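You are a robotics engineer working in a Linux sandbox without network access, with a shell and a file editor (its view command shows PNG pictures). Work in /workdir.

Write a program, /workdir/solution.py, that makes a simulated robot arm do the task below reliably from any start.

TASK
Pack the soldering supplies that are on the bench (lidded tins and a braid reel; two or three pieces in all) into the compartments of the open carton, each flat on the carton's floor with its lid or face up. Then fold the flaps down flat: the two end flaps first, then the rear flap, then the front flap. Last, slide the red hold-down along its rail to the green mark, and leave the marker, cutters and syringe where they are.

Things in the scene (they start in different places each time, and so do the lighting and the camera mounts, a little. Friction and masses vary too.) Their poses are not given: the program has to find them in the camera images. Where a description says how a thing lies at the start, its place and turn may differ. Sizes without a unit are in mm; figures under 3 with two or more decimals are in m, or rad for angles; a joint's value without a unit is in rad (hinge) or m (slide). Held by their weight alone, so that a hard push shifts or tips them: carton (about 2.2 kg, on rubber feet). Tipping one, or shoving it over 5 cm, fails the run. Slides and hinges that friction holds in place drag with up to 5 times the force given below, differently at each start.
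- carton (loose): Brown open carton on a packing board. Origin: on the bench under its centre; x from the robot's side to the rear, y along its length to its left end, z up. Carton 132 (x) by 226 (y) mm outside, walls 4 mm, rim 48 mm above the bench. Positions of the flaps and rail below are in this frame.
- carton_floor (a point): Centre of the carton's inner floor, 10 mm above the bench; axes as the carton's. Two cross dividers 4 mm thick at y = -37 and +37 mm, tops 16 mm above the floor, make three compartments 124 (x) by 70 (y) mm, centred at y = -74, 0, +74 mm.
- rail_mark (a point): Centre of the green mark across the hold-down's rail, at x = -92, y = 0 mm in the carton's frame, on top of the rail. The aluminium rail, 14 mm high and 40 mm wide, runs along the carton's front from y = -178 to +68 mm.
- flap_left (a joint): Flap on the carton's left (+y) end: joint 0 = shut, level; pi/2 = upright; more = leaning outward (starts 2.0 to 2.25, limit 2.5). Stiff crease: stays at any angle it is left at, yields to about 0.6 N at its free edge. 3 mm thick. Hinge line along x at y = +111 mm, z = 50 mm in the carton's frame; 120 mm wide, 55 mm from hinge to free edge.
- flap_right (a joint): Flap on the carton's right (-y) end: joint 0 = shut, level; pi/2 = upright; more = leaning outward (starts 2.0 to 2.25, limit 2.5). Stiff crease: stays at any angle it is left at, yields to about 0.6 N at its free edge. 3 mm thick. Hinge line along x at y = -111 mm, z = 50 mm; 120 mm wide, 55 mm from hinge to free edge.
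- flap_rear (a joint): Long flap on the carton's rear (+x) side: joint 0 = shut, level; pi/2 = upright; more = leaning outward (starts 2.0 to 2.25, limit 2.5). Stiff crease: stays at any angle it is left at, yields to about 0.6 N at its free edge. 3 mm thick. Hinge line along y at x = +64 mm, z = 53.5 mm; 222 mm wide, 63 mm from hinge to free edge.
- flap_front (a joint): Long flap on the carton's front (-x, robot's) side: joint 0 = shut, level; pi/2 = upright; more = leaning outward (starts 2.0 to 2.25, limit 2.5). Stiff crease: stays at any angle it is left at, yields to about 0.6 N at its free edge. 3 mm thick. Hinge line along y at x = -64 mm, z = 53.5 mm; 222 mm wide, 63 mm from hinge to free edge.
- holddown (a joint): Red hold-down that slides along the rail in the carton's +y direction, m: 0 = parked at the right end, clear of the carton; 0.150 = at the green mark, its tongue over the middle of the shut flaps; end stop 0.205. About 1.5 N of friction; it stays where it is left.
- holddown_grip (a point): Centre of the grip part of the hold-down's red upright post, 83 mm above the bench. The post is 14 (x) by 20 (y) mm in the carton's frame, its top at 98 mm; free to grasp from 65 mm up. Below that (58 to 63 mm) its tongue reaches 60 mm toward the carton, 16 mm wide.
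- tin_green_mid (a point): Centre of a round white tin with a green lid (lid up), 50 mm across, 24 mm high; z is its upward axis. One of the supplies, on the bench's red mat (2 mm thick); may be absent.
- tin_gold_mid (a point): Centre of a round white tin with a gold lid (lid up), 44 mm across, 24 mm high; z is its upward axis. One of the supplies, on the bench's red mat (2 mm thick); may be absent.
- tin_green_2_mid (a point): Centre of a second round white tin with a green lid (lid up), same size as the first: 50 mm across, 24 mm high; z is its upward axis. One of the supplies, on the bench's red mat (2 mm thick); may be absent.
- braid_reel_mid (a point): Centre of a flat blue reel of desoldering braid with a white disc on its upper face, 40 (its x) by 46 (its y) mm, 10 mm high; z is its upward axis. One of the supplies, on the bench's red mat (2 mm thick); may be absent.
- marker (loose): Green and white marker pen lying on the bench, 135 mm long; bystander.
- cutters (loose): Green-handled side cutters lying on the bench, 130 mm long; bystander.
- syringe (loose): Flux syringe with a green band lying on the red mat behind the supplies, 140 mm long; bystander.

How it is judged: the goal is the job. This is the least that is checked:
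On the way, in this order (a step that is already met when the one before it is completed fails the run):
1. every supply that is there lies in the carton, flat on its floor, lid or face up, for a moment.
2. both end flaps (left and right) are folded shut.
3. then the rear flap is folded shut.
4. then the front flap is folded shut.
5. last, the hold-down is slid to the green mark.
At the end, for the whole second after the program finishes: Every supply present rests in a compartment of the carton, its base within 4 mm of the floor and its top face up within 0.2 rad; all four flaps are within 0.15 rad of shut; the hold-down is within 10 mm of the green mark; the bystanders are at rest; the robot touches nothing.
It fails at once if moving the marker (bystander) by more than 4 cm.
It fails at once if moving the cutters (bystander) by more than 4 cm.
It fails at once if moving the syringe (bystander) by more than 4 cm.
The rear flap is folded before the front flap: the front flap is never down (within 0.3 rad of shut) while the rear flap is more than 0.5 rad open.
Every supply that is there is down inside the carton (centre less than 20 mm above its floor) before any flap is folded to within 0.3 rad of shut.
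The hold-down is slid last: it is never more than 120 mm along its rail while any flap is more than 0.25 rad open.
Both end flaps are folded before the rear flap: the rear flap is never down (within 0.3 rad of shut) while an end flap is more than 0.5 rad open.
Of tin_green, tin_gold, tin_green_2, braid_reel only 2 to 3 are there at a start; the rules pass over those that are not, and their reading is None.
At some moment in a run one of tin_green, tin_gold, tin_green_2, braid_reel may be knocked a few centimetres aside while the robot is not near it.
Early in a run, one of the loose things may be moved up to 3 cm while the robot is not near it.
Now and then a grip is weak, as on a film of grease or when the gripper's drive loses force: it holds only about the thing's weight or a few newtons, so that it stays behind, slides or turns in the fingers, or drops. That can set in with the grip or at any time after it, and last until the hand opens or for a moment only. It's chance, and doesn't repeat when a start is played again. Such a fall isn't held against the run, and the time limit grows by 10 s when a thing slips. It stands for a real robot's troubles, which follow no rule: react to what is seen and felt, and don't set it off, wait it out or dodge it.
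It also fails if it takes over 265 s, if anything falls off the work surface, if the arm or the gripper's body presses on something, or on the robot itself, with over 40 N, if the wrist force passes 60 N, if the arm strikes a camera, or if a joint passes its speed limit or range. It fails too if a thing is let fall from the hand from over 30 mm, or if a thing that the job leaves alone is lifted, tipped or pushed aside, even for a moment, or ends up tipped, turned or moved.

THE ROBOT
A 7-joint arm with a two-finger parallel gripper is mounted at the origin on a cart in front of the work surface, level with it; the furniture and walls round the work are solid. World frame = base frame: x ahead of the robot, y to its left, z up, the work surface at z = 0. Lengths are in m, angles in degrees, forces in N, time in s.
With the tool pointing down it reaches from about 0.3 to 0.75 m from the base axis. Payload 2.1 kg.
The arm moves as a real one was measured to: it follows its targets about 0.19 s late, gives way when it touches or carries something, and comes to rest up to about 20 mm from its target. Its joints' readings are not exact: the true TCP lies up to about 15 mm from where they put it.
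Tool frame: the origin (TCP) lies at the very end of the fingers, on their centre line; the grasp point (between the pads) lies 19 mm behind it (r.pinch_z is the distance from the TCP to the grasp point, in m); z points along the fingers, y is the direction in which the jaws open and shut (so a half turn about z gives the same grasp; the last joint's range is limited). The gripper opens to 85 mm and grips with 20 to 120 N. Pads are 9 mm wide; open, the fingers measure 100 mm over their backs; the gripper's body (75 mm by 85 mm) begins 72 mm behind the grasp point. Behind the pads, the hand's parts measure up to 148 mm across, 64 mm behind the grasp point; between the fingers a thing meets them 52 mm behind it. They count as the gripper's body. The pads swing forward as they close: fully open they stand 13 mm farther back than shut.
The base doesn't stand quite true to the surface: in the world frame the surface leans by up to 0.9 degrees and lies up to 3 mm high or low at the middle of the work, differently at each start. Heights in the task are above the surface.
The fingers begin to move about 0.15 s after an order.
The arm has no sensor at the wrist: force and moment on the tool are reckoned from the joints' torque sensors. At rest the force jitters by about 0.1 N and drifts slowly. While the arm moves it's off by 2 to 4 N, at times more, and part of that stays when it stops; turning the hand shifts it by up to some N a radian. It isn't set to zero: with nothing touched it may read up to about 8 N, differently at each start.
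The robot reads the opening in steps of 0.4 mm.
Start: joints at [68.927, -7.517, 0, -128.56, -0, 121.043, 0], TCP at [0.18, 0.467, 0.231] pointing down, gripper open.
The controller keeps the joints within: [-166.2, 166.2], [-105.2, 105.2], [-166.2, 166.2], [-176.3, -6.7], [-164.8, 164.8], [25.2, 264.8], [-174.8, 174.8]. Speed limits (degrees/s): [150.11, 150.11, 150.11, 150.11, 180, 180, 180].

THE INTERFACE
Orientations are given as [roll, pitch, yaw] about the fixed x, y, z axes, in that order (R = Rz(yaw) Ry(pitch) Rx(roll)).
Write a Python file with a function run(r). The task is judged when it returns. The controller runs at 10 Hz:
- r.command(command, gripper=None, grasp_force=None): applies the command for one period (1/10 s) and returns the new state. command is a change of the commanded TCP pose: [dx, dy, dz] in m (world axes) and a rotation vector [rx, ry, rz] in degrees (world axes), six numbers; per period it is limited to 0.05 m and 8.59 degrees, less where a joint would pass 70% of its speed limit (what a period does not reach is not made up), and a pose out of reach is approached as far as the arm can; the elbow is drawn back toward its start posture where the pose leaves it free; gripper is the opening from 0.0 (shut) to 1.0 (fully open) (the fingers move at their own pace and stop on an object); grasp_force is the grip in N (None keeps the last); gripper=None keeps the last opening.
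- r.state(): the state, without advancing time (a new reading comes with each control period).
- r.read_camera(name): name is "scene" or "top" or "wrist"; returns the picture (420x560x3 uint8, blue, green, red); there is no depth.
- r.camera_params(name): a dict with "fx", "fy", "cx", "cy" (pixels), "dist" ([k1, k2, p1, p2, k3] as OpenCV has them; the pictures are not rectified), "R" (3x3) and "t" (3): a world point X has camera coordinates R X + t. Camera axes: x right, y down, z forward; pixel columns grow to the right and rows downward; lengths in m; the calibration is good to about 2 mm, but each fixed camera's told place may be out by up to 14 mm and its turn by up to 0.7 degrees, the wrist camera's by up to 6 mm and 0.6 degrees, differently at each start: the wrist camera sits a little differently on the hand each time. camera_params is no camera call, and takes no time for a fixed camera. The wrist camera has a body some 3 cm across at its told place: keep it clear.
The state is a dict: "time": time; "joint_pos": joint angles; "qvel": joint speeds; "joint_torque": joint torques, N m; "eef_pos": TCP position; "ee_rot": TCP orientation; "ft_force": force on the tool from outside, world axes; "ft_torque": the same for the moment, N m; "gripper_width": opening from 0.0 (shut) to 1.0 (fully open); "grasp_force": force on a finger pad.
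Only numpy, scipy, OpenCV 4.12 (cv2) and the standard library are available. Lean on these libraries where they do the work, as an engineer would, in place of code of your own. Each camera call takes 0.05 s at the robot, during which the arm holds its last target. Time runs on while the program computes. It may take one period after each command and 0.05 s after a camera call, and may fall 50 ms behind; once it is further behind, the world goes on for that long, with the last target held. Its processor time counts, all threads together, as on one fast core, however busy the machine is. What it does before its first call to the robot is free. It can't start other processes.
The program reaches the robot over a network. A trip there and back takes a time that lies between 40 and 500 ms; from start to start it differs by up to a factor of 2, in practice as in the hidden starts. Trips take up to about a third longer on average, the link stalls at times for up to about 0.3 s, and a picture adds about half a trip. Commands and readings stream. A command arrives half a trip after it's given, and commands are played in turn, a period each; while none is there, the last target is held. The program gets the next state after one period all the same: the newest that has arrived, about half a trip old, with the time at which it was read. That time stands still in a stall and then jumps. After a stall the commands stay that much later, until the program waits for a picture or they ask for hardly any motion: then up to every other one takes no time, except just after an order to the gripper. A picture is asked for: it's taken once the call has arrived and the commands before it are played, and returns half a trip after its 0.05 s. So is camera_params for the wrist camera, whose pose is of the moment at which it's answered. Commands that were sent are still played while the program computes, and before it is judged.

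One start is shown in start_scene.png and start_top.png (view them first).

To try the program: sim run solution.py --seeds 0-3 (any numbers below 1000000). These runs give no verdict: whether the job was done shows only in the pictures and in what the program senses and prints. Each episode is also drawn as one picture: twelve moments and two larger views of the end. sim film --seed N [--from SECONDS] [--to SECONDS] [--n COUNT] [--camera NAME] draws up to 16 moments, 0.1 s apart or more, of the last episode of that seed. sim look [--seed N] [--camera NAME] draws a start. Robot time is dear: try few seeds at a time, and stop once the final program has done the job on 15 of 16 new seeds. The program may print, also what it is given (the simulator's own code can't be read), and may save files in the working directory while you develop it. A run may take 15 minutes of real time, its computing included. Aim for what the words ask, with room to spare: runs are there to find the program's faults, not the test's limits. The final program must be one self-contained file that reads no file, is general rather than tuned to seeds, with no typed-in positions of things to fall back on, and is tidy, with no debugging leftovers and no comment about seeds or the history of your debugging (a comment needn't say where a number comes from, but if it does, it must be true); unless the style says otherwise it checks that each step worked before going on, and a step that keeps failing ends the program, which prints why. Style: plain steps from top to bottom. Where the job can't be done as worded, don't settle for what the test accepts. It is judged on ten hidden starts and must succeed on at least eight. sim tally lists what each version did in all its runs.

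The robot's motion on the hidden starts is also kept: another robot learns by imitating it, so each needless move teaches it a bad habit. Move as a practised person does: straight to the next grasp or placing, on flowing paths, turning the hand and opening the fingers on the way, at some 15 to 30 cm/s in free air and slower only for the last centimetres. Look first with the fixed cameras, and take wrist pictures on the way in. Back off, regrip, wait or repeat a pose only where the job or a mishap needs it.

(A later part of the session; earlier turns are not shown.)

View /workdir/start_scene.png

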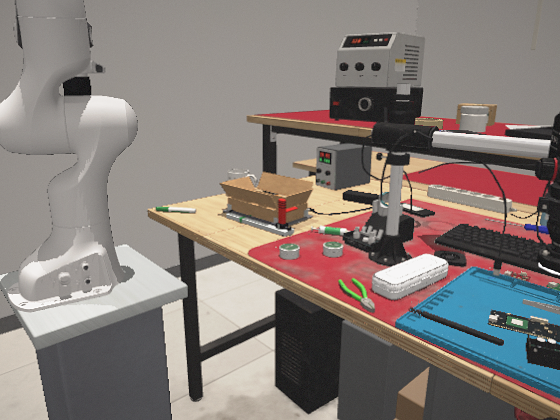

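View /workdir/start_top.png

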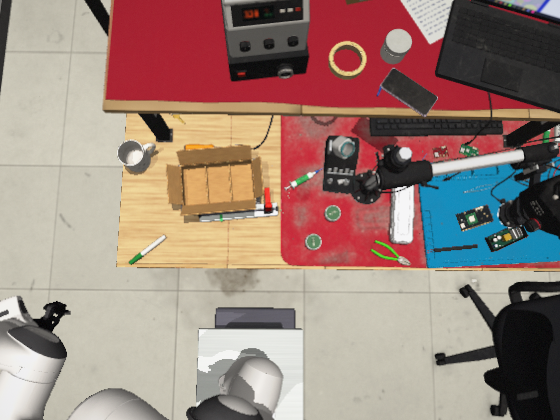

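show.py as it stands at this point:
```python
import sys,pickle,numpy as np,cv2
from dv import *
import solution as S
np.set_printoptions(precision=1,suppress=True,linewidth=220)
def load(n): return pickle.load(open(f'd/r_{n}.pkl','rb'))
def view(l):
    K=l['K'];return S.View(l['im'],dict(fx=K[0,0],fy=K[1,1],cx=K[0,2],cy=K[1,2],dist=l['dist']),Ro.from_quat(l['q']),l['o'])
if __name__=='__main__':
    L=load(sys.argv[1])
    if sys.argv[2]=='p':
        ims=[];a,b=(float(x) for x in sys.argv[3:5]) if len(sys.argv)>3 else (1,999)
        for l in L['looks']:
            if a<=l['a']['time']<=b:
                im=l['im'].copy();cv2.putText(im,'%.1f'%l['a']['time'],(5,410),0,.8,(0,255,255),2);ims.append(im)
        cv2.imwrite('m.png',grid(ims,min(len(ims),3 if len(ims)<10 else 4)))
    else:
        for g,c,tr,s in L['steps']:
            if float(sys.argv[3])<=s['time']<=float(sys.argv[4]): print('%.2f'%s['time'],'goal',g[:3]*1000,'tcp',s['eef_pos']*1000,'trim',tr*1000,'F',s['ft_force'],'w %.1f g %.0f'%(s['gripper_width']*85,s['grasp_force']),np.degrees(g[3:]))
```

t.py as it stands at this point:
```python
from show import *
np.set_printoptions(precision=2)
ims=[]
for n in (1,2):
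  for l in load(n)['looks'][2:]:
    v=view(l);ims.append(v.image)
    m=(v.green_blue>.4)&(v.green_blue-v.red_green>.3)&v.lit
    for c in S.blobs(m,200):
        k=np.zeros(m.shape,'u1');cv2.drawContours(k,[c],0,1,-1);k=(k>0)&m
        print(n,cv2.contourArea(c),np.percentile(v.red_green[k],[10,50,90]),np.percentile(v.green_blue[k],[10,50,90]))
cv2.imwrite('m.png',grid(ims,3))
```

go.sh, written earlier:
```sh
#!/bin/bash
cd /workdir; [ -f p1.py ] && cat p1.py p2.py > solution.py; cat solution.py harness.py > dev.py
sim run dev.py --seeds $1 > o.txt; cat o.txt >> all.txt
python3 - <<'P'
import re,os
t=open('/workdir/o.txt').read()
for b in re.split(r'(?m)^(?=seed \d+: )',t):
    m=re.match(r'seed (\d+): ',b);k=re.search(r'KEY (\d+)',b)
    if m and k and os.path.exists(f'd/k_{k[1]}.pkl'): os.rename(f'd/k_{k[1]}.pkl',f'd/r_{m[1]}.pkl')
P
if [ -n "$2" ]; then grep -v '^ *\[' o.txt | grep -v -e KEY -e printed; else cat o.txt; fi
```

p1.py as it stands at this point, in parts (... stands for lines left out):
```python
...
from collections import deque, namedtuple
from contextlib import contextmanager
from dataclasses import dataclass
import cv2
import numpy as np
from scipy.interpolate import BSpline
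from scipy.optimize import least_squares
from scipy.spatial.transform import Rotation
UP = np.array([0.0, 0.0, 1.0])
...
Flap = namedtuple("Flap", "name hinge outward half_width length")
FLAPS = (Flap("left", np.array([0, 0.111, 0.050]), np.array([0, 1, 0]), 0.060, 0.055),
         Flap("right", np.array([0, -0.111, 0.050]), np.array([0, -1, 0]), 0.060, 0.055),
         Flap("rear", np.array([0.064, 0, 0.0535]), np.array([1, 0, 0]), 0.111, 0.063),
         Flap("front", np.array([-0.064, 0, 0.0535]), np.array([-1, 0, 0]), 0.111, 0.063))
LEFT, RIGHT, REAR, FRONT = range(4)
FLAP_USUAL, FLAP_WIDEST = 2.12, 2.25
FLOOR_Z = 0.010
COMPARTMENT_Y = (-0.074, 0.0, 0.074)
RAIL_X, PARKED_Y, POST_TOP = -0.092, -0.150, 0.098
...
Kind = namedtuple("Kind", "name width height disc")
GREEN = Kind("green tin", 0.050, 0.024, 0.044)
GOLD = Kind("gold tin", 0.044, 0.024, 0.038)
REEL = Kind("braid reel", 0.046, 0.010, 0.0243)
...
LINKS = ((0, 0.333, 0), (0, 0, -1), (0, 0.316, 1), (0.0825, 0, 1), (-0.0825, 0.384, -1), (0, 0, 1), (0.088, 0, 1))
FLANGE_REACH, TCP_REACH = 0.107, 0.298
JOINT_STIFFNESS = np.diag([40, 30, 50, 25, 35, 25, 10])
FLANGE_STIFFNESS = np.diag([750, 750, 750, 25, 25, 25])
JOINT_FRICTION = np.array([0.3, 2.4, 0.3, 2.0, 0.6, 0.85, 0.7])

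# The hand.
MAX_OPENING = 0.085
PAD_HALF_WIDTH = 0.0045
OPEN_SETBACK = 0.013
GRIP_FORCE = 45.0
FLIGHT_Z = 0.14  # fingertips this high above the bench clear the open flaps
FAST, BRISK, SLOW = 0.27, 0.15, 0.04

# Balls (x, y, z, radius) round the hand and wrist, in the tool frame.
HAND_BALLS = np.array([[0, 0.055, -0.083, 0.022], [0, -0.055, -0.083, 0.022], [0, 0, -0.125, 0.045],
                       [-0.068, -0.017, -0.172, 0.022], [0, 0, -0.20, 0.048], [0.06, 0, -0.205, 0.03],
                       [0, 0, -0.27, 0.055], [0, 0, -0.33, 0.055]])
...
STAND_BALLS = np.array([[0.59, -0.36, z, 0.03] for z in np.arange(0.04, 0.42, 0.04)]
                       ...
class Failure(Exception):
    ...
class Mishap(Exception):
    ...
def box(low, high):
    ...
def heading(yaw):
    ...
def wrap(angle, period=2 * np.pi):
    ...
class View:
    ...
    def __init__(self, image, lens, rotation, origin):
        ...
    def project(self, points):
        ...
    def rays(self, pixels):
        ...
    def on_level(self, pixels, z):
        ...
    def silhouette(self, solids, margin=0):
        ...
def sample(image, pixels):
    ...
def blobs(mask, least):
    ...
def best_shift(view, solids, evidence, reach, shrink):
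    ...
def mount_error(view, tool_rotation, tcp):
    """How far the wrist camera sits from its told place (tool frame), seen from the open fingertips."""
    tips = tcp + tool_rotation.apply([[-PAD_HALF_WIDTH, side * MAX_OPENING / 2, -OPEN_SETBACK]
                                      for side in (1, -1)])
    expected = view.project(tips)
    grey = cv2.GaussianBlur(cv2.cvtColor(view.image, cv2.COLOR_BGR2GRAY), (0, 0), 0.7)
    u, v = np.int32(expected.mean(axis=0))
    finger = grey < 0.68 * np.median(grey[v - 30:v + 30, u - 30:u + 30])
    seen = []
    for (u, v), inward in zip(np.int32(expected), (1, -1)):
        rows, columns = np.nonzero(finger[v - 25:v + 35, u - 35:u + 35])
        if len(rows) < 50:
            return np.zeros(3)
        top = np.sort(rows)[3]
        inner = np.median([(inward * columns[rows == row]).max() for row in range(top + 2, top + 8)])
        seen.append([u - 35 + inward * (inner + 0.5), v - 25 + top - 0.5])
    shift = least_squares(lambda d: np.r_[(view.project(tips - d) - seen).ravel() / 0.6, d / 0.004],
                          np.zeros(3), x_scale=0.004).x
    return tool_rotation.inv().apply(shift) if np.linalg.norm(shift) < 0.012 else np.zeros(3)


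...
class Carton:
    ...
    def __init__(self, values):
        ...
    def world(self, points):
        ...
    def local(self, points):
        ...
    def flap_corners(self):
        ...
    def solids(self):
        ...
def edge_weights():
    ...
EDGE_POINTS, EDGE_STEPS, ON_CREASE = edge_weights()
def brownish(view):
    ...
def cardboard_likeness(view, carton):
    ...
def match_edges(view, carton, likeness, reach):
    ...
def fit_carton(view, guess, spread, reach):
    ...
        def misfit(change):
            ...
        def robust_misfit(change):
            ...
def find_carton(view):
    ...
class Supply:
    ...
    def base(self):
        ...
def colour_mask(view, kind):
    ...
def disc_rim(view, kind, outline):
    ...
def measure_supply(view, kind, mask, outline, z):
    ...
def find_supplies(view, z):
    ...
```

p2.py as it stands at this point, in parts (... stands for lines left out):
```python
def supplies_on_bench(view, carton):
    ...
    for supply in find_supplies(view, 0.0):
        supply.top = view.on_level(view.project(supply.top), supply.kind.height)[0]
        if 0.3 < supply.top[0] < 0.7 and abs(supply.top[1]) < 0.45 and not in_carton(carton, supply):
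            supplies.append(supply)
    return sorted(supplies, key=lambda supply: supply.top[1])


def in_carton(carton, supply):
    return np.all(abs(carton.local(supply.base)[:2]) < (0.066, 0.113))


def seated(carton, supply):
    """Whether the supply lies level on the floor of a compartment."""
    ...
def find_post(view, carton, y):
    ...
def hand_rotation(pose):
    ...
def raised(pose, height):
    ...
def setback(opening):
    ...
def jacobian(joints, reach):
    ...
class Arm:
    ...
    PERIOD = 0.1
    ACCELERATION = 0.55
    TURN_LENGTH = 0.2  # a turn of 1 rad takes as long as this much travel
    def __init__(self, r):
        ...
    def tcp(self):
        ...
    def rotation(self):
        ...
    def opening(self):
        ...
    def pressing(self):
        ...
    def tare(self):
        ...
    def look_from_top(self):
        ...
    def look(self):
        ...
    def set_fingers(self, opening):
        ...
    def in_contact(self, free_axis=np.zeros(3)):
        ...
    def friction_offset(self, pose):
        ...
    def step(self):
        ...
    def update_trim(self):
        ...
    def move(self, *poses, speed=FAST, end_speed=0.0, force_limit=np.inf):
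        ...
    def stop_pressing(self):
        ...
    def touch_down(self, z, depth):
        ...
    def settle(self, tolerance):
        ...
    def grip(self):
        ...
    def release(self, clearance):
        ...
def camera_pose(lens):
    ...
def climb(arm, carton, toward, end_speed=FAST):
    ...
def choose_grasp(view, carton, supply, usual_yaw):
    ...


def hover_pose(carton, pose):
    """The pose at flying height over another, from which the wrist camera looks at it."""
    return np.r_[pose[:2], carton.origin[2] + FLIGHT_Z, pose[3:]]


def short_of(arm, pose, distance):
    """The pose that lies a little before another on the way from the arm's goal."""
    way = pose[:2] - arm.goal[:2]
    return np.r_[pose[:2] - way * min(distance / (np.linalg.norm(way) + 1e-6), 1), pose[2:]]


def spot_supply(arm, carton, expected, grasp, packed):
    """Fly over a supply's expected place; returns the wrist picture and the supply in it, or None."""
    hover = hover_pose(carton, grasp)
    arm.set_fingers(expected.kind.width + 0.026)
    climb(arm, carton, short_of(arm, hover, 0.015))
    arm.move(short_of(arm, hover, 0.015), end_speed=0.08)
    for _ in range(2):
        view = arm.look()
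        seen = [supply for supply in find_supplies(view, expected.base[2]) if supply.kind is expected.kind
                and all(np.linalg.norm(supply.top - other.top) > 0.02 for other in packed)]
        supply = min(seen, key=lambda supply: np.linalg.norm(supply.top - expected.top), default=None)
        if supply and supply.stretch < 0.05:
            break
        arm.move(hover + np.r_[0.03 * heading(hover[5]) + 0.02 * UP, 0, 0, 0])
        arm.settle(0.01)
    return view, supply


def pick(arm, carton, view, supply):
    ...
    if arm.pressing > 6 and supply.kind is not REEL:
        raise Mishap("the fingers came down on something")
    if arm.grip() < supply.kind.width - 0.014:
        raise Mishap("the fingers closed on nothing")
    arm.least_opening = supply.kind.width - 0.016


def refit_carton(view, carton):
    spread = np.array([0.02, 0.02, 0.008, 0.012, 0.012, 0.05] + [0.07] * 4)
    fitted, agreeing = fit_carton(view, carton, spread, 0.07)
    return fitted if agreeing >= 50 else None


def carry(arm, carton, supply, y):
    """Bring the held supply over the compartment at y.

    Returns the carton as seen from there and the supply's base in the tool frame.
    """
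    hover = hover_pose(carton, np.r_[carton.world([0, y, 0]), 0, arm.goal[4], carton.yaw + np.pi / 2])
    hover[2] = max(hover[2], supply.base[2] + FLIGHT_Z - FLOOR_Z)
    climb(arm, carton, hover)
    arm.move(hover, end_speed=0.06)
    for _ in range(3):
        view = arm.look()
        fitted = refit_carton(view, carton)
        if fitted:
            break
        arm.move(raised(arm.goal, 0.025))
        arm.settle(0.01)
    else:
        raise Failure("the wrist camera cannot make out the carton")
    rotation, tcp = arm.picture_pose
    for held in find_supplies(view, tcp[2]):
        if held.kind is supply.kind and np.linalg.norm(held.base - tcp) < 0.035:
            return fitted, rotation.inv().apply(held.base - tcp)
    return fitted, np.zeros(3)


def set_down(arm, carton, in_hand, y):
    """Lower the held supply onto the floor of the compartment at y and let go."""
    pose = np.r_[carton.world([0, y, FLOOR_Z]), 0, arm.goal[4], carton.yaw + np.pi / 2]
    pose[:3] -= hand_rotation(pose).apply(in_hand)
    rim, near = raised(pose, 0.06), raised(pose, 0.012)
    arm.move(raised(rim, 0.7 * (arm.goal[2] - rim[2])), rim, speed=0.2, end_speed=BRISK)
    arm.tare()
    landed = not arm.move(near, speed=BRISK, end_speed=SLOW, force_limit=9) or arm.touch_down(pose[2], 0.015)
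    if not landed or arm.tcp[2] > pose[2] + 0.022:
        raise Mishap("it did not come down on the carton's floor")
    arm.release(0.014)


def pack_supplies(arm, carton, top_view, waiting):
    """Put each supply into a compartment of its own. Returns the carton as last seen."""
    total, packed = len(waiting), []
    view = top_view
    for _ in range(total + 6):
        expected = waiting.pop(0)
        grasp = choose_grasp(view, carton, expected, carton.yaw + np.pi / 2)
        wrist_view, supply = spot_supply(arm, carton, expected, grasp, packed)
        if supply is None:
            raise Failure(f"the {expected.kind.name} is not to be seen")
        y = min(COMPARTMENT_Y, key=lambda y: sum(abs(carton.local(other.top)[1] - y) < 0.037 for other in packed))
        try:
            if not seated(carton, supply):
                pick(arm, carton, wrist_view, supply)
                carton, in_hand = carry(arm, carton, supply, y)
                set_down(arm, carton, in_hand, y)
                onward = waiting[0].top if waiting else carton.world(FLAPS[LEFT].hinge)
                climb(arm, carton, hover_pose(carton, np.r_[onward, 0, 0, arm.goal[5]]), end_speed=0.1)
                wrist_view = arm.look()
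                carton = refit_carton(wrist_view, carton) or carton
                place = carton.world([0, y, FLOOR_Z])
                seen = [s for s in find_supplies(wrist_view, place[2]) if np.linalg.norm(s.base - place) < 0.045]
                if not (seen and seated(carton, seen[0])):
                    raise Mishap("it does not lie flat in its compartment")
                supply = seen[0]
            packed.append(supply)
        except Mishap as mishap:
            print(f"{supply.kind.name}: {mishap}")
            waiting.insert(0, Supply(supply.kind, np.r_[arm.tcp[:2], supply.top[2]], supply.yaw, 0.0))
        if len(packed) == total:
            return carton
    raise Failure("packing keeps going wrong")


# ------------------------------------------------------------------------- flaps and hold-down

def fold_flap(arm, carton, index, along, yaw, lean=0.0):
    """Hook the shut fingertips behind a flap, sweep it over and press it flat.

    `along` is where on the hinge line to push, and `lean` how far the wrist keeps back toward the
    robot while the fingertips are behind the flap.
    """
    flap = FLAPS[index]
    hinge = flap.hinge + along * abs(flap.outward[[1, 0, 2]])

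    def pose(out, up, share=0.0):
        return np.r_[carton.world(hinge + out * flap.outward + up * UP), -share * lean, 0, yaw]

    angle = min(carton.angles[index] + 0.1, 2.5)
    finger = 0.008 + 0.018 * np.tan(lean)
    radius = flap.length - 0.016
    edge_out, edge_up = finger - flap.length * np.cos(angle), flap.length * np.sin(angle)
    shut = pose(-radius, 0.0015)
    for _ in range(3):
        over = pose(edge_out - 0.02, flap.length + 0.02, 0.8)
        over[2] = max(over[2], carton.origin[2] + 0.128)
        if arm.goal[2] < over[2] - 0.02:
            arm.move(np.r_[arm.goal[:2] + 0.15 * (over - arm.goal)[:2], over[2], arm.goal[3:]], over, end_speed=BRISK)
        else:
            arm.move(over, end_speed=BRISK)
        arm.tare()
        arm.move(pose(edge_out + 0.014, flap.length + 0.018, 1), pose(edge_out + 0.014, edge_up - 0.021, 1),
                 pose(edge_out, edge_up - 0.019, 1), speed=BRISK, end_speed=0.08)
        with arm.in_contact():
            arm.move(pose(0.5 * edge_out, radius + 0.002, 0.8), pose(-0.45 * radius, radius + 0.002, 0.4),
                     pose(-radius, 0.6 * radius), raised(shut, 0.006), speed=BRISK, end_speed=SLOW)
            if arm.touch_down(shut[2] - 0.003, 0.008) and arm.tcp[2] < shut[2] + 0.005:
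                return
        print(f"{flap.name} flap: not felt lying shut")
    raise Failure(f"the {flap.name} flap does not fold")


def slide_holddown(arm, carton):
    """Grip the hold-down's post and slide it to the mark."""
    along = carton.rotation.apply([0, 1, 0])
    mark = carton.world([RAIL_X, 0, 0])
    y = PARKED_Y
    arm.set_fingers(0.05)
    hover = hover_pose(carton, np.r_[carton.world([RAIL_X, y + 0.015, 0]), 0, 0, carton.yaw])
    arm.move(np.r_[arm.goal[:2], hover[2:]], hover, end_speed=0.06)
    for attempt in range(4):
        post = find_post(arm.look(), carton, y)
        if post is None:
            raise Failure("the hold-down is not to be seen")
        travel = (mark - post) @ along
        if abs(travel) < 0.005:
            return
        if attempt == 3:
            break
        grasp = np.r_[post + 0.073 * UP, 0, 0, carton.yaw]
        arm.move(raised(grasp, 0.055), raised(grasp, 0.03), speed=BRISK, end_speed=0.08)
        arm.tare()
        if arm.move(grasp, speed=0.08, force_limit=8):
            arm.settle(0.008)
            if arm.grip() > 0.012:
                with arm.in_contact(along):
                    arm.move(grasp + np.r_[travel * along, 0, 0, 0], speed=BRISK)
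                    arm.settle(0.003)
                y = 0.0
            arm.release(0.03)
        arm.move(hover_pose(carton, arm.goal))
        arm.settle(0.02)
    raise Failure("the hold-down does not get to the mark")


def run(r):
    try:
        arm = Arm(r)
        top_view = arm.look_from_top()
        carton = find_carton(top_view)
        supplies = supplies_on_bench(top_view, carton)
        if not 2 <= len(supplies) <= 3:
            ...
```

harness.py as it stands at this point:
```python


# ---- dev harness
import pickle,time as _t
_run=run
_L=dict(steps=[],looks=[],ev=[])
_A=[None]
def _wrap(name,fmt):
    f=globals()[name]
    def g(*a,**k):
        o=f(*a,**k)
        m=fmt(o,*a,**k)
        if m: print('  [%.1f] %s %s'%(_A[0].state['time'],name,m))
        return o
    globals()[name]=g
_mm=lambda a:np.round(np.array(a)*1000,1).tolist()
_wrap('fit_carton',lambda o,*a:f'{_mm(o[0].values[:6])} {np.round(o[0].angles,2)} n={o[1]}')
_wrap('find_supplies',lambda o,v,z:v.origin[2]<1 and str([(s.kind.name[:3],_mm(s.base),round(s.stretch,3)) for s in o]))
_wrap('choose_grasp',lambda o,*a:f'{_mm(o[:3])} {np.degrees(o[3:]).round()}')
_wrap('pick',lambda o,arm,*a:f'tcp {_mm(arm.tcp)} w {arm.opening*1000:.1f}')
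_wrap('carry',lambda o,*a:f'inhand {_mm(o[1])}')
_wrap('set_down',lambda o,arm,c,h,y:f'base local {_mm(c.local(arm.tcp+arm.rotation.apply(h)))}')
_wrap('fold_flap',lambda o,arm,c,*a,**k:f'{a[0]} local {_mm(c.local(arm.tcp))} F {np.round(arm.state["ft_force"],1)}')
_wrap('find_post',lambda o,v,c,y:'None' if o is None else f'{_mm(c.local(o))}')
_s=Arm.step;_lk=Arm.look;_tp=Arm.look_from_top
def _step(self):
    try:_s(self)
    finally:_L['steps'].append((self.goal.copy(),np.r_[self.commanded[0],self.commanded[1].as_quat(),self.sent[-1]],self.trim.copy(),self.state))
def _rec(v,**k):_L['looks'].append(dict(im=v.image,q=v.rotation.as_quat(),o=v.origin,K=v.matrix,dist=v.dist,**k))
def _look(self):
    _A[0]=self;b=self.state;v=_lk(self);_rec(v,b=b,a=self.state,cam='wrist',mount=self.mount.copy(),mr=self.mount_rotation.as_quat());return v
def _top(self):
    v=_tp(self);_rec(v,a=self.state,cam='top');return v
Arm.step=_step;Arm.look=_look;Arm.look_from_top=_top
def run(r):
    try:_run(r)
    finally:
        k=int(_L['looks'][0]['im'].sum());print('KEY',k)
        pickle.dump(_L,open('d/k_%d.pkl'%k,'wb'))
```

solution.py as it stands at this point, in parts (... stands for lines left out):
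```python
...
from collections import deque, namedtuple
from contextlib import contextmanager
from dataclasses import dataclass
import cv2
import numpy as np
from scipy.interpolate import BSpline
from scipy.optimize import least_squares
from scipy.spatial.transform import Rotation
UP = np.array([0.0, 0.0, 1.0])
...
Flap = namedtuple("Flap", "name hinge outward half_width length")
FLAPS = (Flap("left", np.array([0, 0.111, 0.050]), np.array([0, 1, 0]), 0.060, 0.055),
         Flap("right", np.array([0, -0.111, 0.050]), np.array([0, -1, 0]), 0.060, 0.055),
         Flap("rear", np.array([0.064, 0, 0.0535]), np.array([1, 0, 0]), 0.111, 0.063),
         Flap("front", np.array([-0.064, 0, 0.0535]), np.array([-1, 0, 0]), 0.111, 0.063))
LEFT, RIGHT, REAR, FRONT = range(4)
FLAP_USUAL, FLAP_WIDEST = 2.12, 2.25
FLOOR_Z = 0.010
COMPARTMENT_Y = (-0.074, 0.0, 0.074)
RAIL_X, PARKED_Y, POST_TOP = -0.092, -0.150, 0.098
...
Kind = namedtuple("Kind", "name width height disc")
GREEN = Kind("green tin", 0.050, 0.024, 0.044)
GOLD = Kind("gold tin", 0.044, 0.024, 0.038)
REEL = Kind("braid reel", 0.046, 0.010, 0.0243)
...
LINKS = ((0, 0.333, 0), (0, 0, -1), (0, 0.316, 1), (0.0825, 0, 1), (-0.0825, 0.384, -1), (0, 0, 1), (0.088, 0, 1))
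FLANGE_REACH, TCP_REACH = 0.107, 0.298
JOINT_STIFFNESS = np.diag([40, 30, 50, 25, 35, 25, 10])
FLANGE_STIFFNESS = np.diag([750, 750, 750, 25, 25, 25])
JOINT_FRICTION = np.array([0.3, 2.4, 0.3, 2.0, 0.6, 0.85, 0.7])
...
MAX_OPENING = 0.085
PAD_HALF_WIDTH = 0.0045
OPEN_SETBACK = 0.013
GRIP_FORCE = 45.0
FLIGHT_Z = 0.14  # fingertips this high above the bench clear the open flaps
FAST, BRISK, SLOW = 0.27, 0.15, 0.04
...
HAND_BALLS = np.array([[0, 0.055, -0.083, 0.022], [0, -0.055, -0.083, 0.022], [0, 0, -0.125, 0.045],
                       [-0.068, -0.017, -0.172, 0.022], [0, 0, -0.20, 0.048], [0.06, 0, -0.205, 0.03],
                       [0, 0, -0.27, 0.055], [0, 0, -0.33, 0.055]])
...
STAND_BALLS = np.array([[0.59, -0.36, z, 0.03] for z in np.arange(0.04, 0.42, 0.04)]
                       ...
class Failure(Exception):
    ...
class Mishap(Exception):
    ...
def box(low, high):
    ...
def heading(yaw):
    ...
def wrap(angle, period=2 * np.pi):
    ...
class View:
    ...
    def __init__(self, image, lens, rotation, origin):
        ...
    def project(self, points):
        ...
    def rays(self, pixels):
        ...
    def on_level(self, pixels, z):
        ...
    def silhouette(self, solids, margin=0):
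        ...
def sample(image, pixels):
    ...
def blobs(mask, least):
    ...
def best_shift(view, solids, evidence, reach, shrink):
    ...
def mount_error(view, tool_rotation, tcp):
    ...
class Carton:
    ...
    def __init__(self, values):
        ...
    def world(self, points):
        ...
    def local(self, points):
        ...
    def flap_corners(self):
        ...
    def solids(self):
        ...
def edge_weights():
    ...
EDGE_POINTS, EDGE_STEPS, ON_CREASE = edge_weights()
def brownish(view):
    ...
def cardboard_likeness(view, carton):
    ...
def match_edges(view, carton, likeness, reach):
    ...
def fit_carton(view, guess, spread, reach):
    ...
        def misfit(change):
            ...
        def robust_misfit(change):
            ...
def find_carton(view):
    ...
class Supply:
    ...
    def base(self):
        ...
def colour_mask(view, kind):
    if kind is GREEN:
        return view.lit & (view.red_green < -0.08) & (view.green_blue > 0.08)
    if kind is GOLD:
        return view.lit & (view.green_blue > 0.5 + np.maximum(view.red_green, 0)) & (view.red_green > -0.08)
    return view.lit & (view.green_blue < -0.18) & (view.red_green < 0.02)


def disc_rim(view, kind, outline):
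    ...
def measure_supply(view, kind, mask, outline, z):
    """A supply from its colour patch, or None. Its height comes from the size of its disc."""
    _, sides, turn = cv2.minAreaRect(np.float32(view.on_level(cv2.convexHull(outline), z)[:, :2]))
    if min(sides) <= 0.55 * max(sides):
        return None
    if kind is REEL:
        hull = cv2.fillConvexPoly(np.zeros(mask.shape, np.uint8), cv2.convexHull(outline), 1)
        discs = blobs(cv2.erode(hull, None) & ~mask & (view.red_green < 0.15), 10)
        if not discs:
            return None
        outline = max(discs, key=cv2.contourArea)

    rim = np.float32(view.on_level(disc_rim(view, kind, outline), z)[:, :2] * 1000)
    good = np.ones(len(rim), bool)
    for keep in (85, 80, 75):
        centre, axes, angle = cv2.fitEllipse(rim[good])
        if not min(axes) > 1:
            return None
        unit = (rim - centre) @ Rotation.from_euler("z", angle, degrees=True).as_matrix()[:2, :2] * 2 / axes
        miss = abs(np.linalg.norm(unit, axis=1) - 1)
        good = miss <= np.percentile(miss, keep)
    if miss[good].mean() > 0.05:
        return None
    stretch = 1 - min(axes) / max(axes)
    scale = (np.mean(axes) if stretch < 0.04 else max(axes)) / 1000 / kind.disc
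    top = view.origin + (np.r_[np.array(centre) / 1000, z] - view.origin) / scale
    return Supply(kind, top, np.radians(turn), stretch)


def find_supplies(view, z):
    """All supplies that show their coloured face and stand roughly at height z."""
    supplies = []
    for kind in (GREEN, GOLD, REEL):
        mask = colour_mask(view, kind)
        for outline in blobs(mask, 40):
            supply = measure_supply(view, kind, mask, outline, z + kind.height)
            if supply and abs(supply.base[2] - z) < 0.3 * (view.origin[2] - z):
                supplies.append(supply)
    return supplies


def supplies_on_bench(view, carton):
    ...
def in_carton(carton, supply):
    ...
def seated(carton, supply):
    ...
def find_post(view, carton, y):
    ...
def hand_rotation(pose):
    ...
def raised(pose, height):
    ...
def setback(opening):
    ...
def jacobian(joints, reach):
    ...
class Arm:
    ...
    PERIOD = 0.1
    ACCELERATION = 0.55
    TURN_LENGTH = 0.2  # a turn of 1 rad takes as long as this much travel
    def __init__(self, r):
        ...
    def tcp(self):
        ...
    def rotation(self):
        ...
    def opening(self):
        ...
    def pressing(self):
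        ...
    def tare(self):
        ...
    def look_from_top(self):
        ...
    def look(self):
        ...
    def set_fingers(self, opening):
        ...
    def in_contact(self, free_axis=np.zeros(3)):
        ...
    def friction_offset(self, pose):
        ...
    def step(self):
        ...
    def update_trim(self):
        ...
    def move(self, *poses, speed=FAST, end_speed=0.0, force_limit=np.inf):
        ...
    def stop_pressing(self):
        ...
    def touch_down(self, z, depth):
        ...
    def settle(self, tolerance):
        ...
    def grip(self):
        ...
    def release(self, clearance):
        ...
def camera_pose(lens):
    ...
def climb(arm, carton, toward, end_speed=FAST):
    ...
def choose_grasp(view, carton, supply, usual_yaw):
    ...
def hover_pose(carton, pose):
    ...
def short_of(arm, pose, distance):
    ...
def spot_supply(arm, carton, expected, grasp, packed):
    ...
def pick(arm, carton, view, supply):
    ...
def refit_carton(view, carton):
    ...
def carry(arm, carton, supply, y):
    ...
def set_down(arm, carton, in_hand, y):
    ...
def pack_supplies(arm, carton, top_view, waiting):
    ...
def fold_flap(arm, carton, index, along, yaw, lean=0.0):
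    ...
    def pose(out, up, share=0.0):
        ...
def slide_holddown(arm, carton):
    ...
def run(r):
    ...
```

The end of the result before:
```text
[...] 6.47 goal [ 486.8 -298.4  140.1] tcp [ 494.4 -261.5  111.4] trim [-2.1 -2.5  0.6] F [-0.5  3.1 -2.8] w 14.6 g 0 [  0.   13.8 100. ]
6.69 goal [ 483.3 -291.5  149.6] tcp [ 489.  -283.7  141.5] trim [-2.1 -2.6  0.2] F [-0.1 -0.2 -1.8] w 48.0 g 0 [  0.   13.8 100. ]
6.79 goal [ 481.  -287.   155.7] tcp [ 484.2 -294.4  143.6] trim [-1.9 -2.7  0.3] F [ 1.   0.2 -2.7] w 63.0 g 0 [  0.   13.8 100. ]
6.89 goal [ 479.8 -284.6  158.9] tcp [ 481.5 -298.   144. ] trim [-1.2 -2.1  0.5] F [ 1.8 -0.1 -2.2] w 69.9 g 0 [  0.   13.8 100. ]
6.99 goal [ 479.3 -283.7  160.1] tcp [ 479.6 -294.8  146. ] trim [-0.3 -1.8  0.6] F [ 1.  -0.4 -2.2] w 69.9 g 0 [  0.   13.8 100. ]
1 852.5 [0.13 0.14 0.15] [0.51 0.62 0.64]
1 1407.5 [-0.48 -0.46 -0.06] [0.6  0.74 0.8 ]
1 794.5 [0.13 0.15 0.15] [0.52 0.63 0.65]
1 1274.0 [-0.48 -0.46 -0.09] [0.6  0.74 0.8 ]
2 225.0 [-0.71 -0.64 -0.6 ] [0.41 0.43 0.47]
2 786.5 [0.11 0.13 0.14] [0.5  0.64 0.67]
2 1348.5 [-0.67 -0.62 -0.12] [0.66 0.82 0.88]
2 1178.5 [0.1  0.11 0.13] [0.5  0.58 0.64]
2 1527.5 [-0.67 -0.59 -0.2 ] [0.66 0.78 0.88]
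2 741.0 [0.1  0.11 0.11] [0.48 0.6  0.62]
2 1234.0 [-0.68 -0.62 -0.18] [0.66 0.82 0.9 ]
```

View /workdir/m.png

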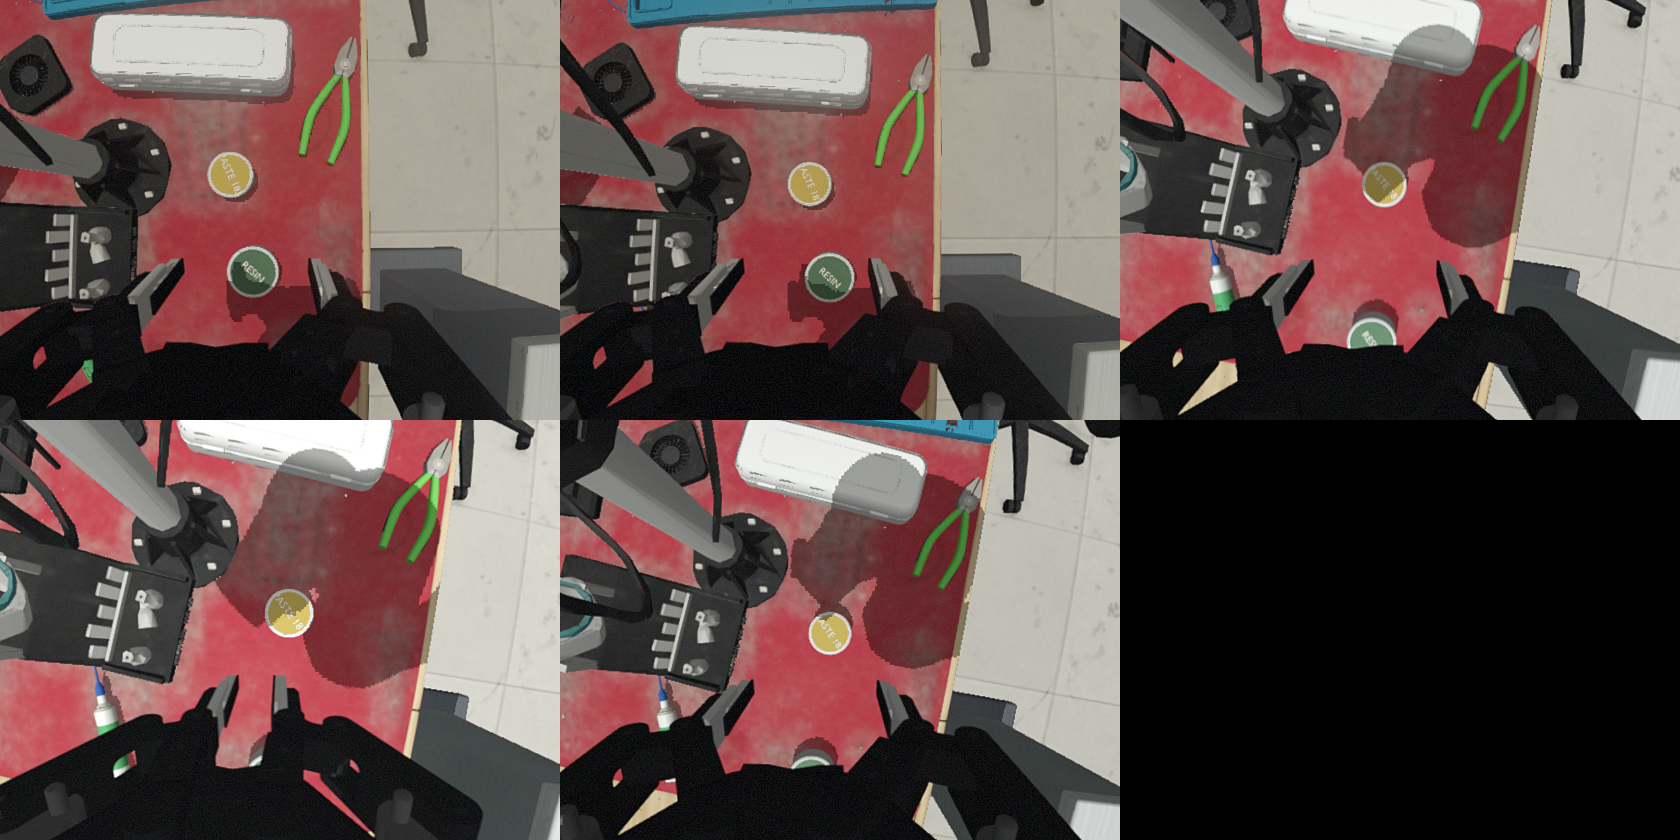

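```bash
cd /workdir; python3 - <<'E'
s=open('p1.py').read()
s=s.replace('''        return view.lit & (view.green_blue > 0.5 + np.maximum(view.red_green, 0)) & (view.red_green > -0.08)
''','''        return view.lit & (view.green_blue > 0.34 + np.maximum(view.red_green, 0.08)) & (view.red_green > -0.08)
''')
s=s.replace('''        mask = colour_mask(view, kind)
''','''        mask = np.uint8(colour_mask(view, kind))
        if kind is GOLD:  # its lettering cuts the label in two
            lettering = 2 * int(0.008 * view.matrix[0, 0] / (view.origin[2] - z)) + 1
            mask = cv2.morphologyEx(mask, cv2.MORPH_CLOSE, np.ones((lettering, lettering), np.uint8))
''').replace("cv2.erode(hull, None) & ~mask & ","(cv2.erode(hull, None) > mask) & ")
open('p1.py','w').write(s)
E
cat p1.py p2.py > solution.py; cat > t.py <<'E'
from show import *
import glob
for n in (1,2):
  for l in load(n)['looks'][2:]:
    v=view(l);print(n,[(s.kind.name[:3],s.base*1000,round(s.stretch,3)) for s in S.find_supplies(v,0)])
for f in sorted(glob.glob('d/p_*')):
    o=pickle.load(open(f,'rb'));v=mk(S,*o['top']);print([s.kind.name[:3] for s in S.supplies_on_bench(v,S.find_carton(v))],end=' ')
E
python3 t.py
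```

```text
1 [('gre', array([ 453.9, -264.4,   -1.2]), 0.01), ('gol', array([ 473.7, -359.8,   -0.4]), 0.007)]
1 [('gre', array([ 453.3, -265.8,   -0.8]), 0.01), ('gol', array([ 473.1, -361. ,    0.1]), 0.011)]
2 [('gre', array([ 472.6, -158.9,   -8.6]), 0.248), ('gol', array([ 481.2, -316.7,   -5.6]), 0.016)]
2 [('gol', array([ 477.6, -315. ,    0.5]), 0.003)]
2 [('gol', array([ 478. , -311.8,   -3.5]), 0.015)]
['gre', 'bra', 'gre'] ['gol', 'gre'] ['gol', 'gre', 'bra'] ['gre', 'gre'] ['bra', 'gol'] ['gre', 'gol', 'gre'] ['gol', 'gre'] ['gre', 'bra'] ['gol', 'gre', 'bra'] ['gre', 'gre', 'bra'] ['bra', 'gre'] ['gre', 'gre'] ['bra', 'gol', 'gre'] ['bra', 'gre', 'gre'] ['gol', 'gre', 'bra'] ['gre', 'bra', 'gre']
```

```bash
cd /workdir; python3 - <<'E'
s=open('p1.py').read()
s=s.replace("side * MAX_OPENING / 2,","side * OPEN_TIP_GAP / 2,").replace("OPEN_SETBACK = 0.013\n","OPEN_TIP_GAP, OPEN_SETBACK = 0.086, 0.013\n")
open('p1.py','w').write(s)
s=open('p2.py').read()
a=s.index('def spot_supply');b=s.index('# ------------------------------------------------------------------------- flaps')
s=s[:a]+'''def refit_carton(view, carton):
    spread = np.array([0.02, 0.02, 0.008, 0.012, 0.012, 0.05] + [0.07] * 4)
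    fitted, agreeing = fit_carton(view, carton, spread, 0.07)
    return fitted if agreeing >= 45 else None


def spot_supply(arm, carton, top_view, expected, packed):
    """Fly over the place where a supply is expected. Returns a wrist picture and the supply in it, or None."""
    hover = hover_pose(carton, choose_grasp(top_view, carton, expected, carton.yaw + np.pi / 2))
    arm.set_fingers(expected.kind.width + 0.026)
    climb(arm, carton, short_of(arm, hover, 0.015))
    arm.move(short_of(arm, hover, 0.015), end_speed=0.08)
    for second_look in (False, True):
        if second_look:
            arm.move(hover + np.r_[0.04 * heading(hover[5]), 0, 0, 0])
            arm.settle(0.01)
        view = arm.look()
        seen = [supply for supply in find_supplies(view, expected.base[2])
                if supply.kind is expected.kind and distance(supply, expected) < 0.15
                and all(distance(supply, other) > 0.015 for other in packed)]
        supply = min(seen, key=lambda supply: distance(supply, expected), default=None)
        if supply and supply.stretch < 0.06:
            break
    return view, supply


def pick(arm, carton, view, supply):
    """Come down round a supply and grip it."""
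    grasp = choose_grasp(view, carton, supply, arm.goal[5])
    entry = np.r_[grasp[:2], supply.top[2] + 0.01, grasp[3:]]
    arm.move(raised(entry, 0.6 * (arm.goal[2] - entry[2])), entry, speed=0.2, end_speed=0.08)
    arm.tare()
    if supply.kind is REEL:
        # The reel is so flat that the fingertips feel for the surface beside it.
        surface = supply.base[2] - setback(arm.opening)
        arm.move(np.r_[grasp[:2], surface + 0.01, grasp[3:]], speed=0.08, end_speed=SLOW)
        arm.touch_down(surface + 0.003, 0.015)
        arm.goal = raised(arm.goal, setback(arm.opening) - setback(REEL.width) + 0.001)
    else:
        arm.move(grasp, speed=0.08, force_limit=8)
        arm.settle(0.008)
    if arm.tcp[2] > grasp[2] + 0.012:
        raise Mishap("the fingers came down on something")
    if arm.grip() < supply.kind.width - 0.014:
        raise Mishap("the fingers closed on nothing")
    arm.least_opening = supply.kind.width - 0.016


def carry(arm, carton, supply, y):
    """Bring the held supply over the compartment at y.

    Returns the carton as seen from there, the supply's base in the tool frame and whether it hangs level.
    """
    hover = hover_pose(carton, np.r_[carton.world([0, y, 0]), 0, arm.goal[4], carton.yaw + np.pi / 2])
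    hover[2] = max(hover[2], supply.base[2] + FLIGHT_Z - FLOOR_Z)
    climb(arm, carton, hover)
    arm.move(hover, end_speed=0.06)
    for _ in range(3):
        view = arm.look()
        fitted = refit_carton(view, carton)
        if fitted:
            break
        arm.move(raised(arm.goal, 0.025))
        arm.settle(0.01)
    else:
        raise Failure("the wrist camera cannot make out the carton")
    rotation, tcp = arm.picture_pose
    for held in find_supplies(view, tcp[2]):
        if held.kind is supply.kind and np.linalg.norm(held.base - tcp) < 0.035:
            return fitted, rotation.inv().apply(held.base - tcp), held.stretch < 0.06
    return fitted, np.zeros(3), False


def place(arm, carton, supply, y):
    """Set the held supply on the floor of the compartment at y and let go. Returns the carton as seen."""
    for attempt in range(3):
        carton, in_hand, level = carry(arm, carton, supply, y)
        pose = np.r_[carton.world([0, y, FLOOR_Z]), 0, arm.goal[4], carton.yaw + np.pi / 2]
        pose[:3] -= hand_rotation(pose).apply(in_hand)
        early = 0.008 if level and attempt == 0 else 0.02  # a tilted supply meets the floor early
        rim = raised(pose, 0.06)
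        arm.move(raised(rim, 0.7 * (arm.goal[2] - rim[2])), rim, speed=0.2, end_speed=BRISK)
        arm.tare()
        landed = (not arm.move(raised(pose, early + 0.002), speed=BRISK, end_speed=SLOW, force_limit=9)
                  or arm.touch_down(pose[2], 0.018))
        if landed and arm.tcp[2] < pose[2] + early:
            arm.release(0.014)
            return carton
        print(f"{supply.kind.name}: it did not come down on the carton's floor")
    raise Failure(f"the {supply.kind.name} does not go into its compartment")


def check_placed(arm, carton, y, onward):
    """Rise toward the point `onward`, looking back at the compartment. Returns the carton and the supply."""
    climb(arm, carton, hover_pose(carton, np.r_[onward, 0, 0, arm.goal[5]]), end_speed=0.1)
    view = arm.look()
    carton = refit_carton(view, carton) or carton
    floor = carton.world([0, y, FLOOR_Z])
    for supply in find_supplies(view, floor[2]):
        if np.linalg.norm(supply.base - floor) < 0.045 and seated(carton, supply):
            return carton, supply
    raise Mishap("it is not seen lying flat in its compartment")


def take_stock(arm, carton):
    """Stand over the carton's left end and look everywhere. Returns the packed supplies and the rest."""
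    aside = hover_pose(carton, np.r_[carton.world([-0.05, 0.1, 0]), 0, 0, carton.yaw + np.pi / 2])
    climb(arm, carton, aside)
    arm.move(raised(aside, 0.04))
    arm.settle(0.01)
    near = [supply for supply in find_supplies(arm.look(), carton.origin[2] + FLOOR_Z) if supply.stretch < 0.3]
    far = [supply for supply in supplies_on_bench(arm.look_from_top(), carton)
           if all(distance(supply, other) > 0.045 for other in near)]
    packed = [supply for supply in near if seated(carton, supply)]
    return packed, [supply for supply in near if supply not in packed] + far


def pack_supplies(arm, carton, top_view, waiting):
    """Put each supply into a compartment of its own. Returns the carton as last seen."""
    total, packed = len(waiting), []
    for _ in range(total + 7):
        view, supply = spot_supply(arm, carton, top_view, waiting[0], packed) if waiting else (None, None)
        if supply is None:
            print("a supply is not where it was expected")
            packed, waiting = take_stock(arm, carton)
            if not waiting and len(packed) < total:
                raise Failure("a supply does not lie face up anywhere in sight")
        elif seated(carton, supply):
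            waiting.pop(0)
            packed.append(supply)
        else:
            taken = [carton.local(other.top)[1] for other in packed]
            y = min(COMPARTMENT_Y, key=lambda y: (sum(abs(y - other) < 0.037 for other in taken),
                                                  abs(y - carton.local(supply.top)[1])))
            try:
                pick(arm, carton, view, supply)
                carton = place(arm, carton, supply, y)
                onward = waiting[1].top if waiting[1:] else carton.world(FLAPS[LEFT].hinge)
                carton, supply = check_placed(arm, carton, y, onward)
                waiting.pop(0)
                packed.append(supply)
            except Mishap as mishap:
                print(f"{supply.kind.name}: {mishap}")
                supply.top = np.r_[arm.tcp[:2], supply.top[2]]
                waiting[0] = supply
        if len(packed) >= total:
            return carton
    raise Failure("packing keeps going wrong")


'''+s[b:]
s=s.replace('''def in_carton(''','''def distance(supply, other):
    return np.linalg.norm(supply.top - other.top)


def in_carton(''').replace("def short_of(arm, pose, distance):","def short_of(arm, pose, gap):").replace("min(distance / (np","min(gap / (np")
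open('p2.py','w').write(s)
s=open('harness.py').read()
s=s.replace("""_wrap('set_down',lambda o,arm,c,h,y:f'base local {_mm(c.local(arm.tcp+arm.rotation.apply(h)))}')""","""_wrap('place',lambda o,arm,*a:f'tcp local {_mm(o.local(arm.tcp))}')
_wrap('check_placed',lambda o,arm,*a:f'base local {_mm(o[0].local(o[1].base))}')""").replace("f'inhand {_mm(o[1])}'","f'inhand {_mm(o[1])} {o[2]}'")
open('harness.py','w').write(s)
E
./go.sh 1-2
```

```text
seed 1: ran (38.19 s, 0.2 s of it while the program computed)
  peaks (forces smoothed over 0.04 s; joint_speed as a share of its limit): {'wrist_N': 11.64, 'joint_speed': 0.46}
  printed:
      [0.1] fit_carton [550.0, 151.0, -0.7, 0.0, 0.1, 18.6] [2.04 2.13 2.01 1.97] n=145
      [0.1] choose_grasp [463.6, -334.3, 5.5] [ 0. 14. 90.]
      [3.9] find_supplies [('gre', [453.7, -264.6, 0.2], 0.01), ('gol', [473.5, -360.1, 1.4], 0.008)]
      [3.9] choose_grasp [474.9, -362.6, 6.9] [  0.  14. 120.]
      [5.7] pick tcp [479.2, -367.0, 5.5] w 41.1
      [8.1] fit_carton [566.0, 124.9, 2.0, -6.5, 1.4, 5.4] [2.04 2.17 2.02 2.  ] n=89
      [8.1] find_supplies [('gol', [548.8, 59.6, 137.4], 0.012)]
      [8.1] carry inhand [9.8, 0.4, -3.0] True
      [9.9] place tcp local [-0.7, -84.5, 9.0]
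      [10.9] fit_carton [565.7, 124.4, 0.5, -8.5, 3.9, 5.7] [2.04 2.17 2.03 2.  ] n=80
      [10.9] find_supplies [('gol', [565.6, 48.9, 9.3], 0.01)]
      [10.9] check_placed base local [-0.5, -75.6, 8.2]
      [10.9] choose_grasp [443.7, -239.0, 4.5] [ 0.  0. 90.]
      [12.3] find_supplies [('gre', [453.5, -266.7, 2.2], 0.009)]
      [12.3] choose_grasp [453.5, -266.7, 6.8] [ 0.  0. 90.]
      [14.0] pick tcp [452.9, -265.2, 3.6] w 47.3
      [16.3] fit_carton [565.4, 123.5, 1.2, -10.8, 4.4, 4.0] [2.04 2.16 2.03 2.  ] n=130
      [16.3] find_supplies [('gre', [561.1, 98.2, 139.4], 0.003)]
      [16.3] carry inhand [-0.8, 0.3, -1.8] True
      [18.1] place tcp local [-2.7, -0.2, 8.2]
      [19.1] fit_carton [565.2, 124.8, 0.7, -8.4, 3.6, 5.8] [2.04 2.18 2.04 2.  ] n=126
      [19.1] find_supplies [('gre', [563.8, 121.7, 9.0], 0.007), ('gol', [565.2, 48.5, 8.8], 0.006)]
      [19.1] check_placed base local [-1.4, -3.1, 8.2]
      [21.4] fold_flap 0 local [0.7, 82.4, 53.1] F [-3.2 -0.4  9. ]
      [24.4] fold_flap 1 local [7.7, -79.1, 51.8] F [-4.7 -1.9 11.7]
      [27.2] fold_flap 2 local [20.8, -29.6, 55.8] F [-3.1 -2.6  6.2]
      [30.6] fold_flap 3 local [-18.6, -36.1, 55.9] F [-7.2  0.1  4.8]
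      [31.8] find_post [-92.7, -134.0, 0.1]
      [36.9] find_post [-96.3, 1.7, -0.0]
    done
    KEY 57732767
seed 2: ran (45.72 s, 0.26 s of it while the program computed)
  peaks (forces smoothed over 0.04 s; joint_speed as a share of its limit): {'wrist_N': 20.7, 'joint_speed': 0.44}
  printed:
      [0.1] fit_carton [563.3, 186.6, 0.1, 0.1, 0.0, -75.0] [2.1  2.16 2.15 2.1 ] n=165
      [0.1] choose_grasp [493.3, -306.1, 5.5] [  0.  14. 100.]
      [3.8] find_supplies [('gre', [472.5, -159.5, -6.2], 0.248), ('gol', [481.0, -317.0, -2.8], 0.014)]
      [3.8] choose_grasp [481.5, -319.8, 2.7] [  0.  14. 100.]
      [5.5] pick tcp [491.4, -319.2, 2.1] w 41.1
      [7.9] fit_carton [557.0, 172.4, 4.0, -3.3, 1.4, -91.5] [2.1  2.13 2.17 2.09] n=87
      [7.9] find_supplies [('gol', [555.5, 100.9, 138.7], 0.013)]
      [7.9] carry inhand [14.6, 0.2, -5.3] True
      [9.6] place tcp local [-4.0, -91.3, 9.6]
      [10.7] fit_carton [557.0, 170.7, 4.1, -3.9, 2.6, -90.0] [2.1  2.12 2.16 2.09] n=77
      [10.7] find_supplies [('gol', [546.7, 95.9, 10.4], 0.013), ('bra', [428.7, -48.7, 2.1], 0.015)]
      [10.7] check_placed base local [-3.6, -75.4, 6.0]
      [10.7] choose_grasp [481.4, -145.1, 4.5] [ 0.  0. 80.]
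      [11.8] find_supplies [('gre', [469.8, -158.6, -0.5], 0.001), ('bra', [433.0, -69.9, 53.1], 0.223)]
      [11.8] choose_grasp [469.8, -158.6, 4.1] [ 0.  0. 80.]
      [13.5] pick tcp [468.1, -157.6, 1.0] w 47.3
      [15.6] fit_carton [555.6, 170.8, 3.9, -4.2, 2.3, -90.3] [2.1  2.13 2.17 2.09] n=133
      [15.6] find_supplies [('gre', [554.0, 149.5, 144.1], 0.008)]
      [15.6] carry inhand [0.7, 0.2, -2.2] True
      [17.5] place tcp local [-0.9, -1.6, 8.7]
      [18.6] fit_carton [555.2, 170.5, 4.4, -1.4, 0.6, -90.4] [2.1  2.12 2.17 2.09] n=125
      [18.6] find_supplies [('gre', [554.0, 168.3, 12.1], 0.003), ('gol', [544.8, 94.6, 11.8], 0.007)]
      [18.6] check_placed base local [-1.0, -2.4, 7.7]
      [18.6] choose_grasp [436.2, -35.1, -1.8] [ 0. -7. 74.]
      [19.6] find_supplies [('gol', [546.3, 98.9, 6.6], 0.016), ('bra', [425.7, -49.0, 3.1], 0.021)]
      [19.6] choose_grasp [425.7, -49.0, 1.3] [ 0.  0. 73.]
      [21.7] pick tcp [427.9, -49.1, 0.0] w 43.0
      [23.9] fit_carton [555.8, 171.2, 5.0, 0.7, -5.1, -89.6] [2.1  2.11 2.17 2.08] n=113
      [23.9] find_supplies [('bra', [552.9, 230.7, 142.8], 0.006)]
      [23.9] carry inhand [2.9, 0.1, -0.8] True
      [25.8] place tcp local [2.5, 71.0, 7.1]
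      [26.8] fit_carton [555.7, 172.3, 5.5, -1.2, -10.4, -88.1] [2.08 2.11 2.17 2.07] n=100
      [26.8] find_supplies [('gre', [553.8, 168.6, 13.5], 0.013), ('gol', [544.7, 94.5, 11.7], 0.018), ('bra', [565.7, 242.7, 16.7], 0.001)]
      [26.8] check_placed base local [3.9, 71.0, 11.2]
      [28.9] fold_flap 0 local [2.0, 75.8, 51.7] F [-1.  -2.6  6.1]
      [31.8] fold_flap 1 local [8.7, -73.1, 49.4] F [-4.4 -1.  14.5]
      [34.7] fold_flap 2 local [20.3, -29.7, 53.6] F [-4.2 -1.7  8.2]
      [38.2] fold_flap 3 local [-18.8, -36.8, 53.7] F [-5.  -3.1  7.8]
      [39.3] find_post [-96.2, -135.4, 0.1]
      [44.4] find_post [-98.1, 2.6, 0.1]
    done
    KEY 57352142
seed 1 drawn, picture: /workdir/pics/film_39_1.png
seed 2 drawn, picture: /workdir/pics/film_39_2.png
2 run
```

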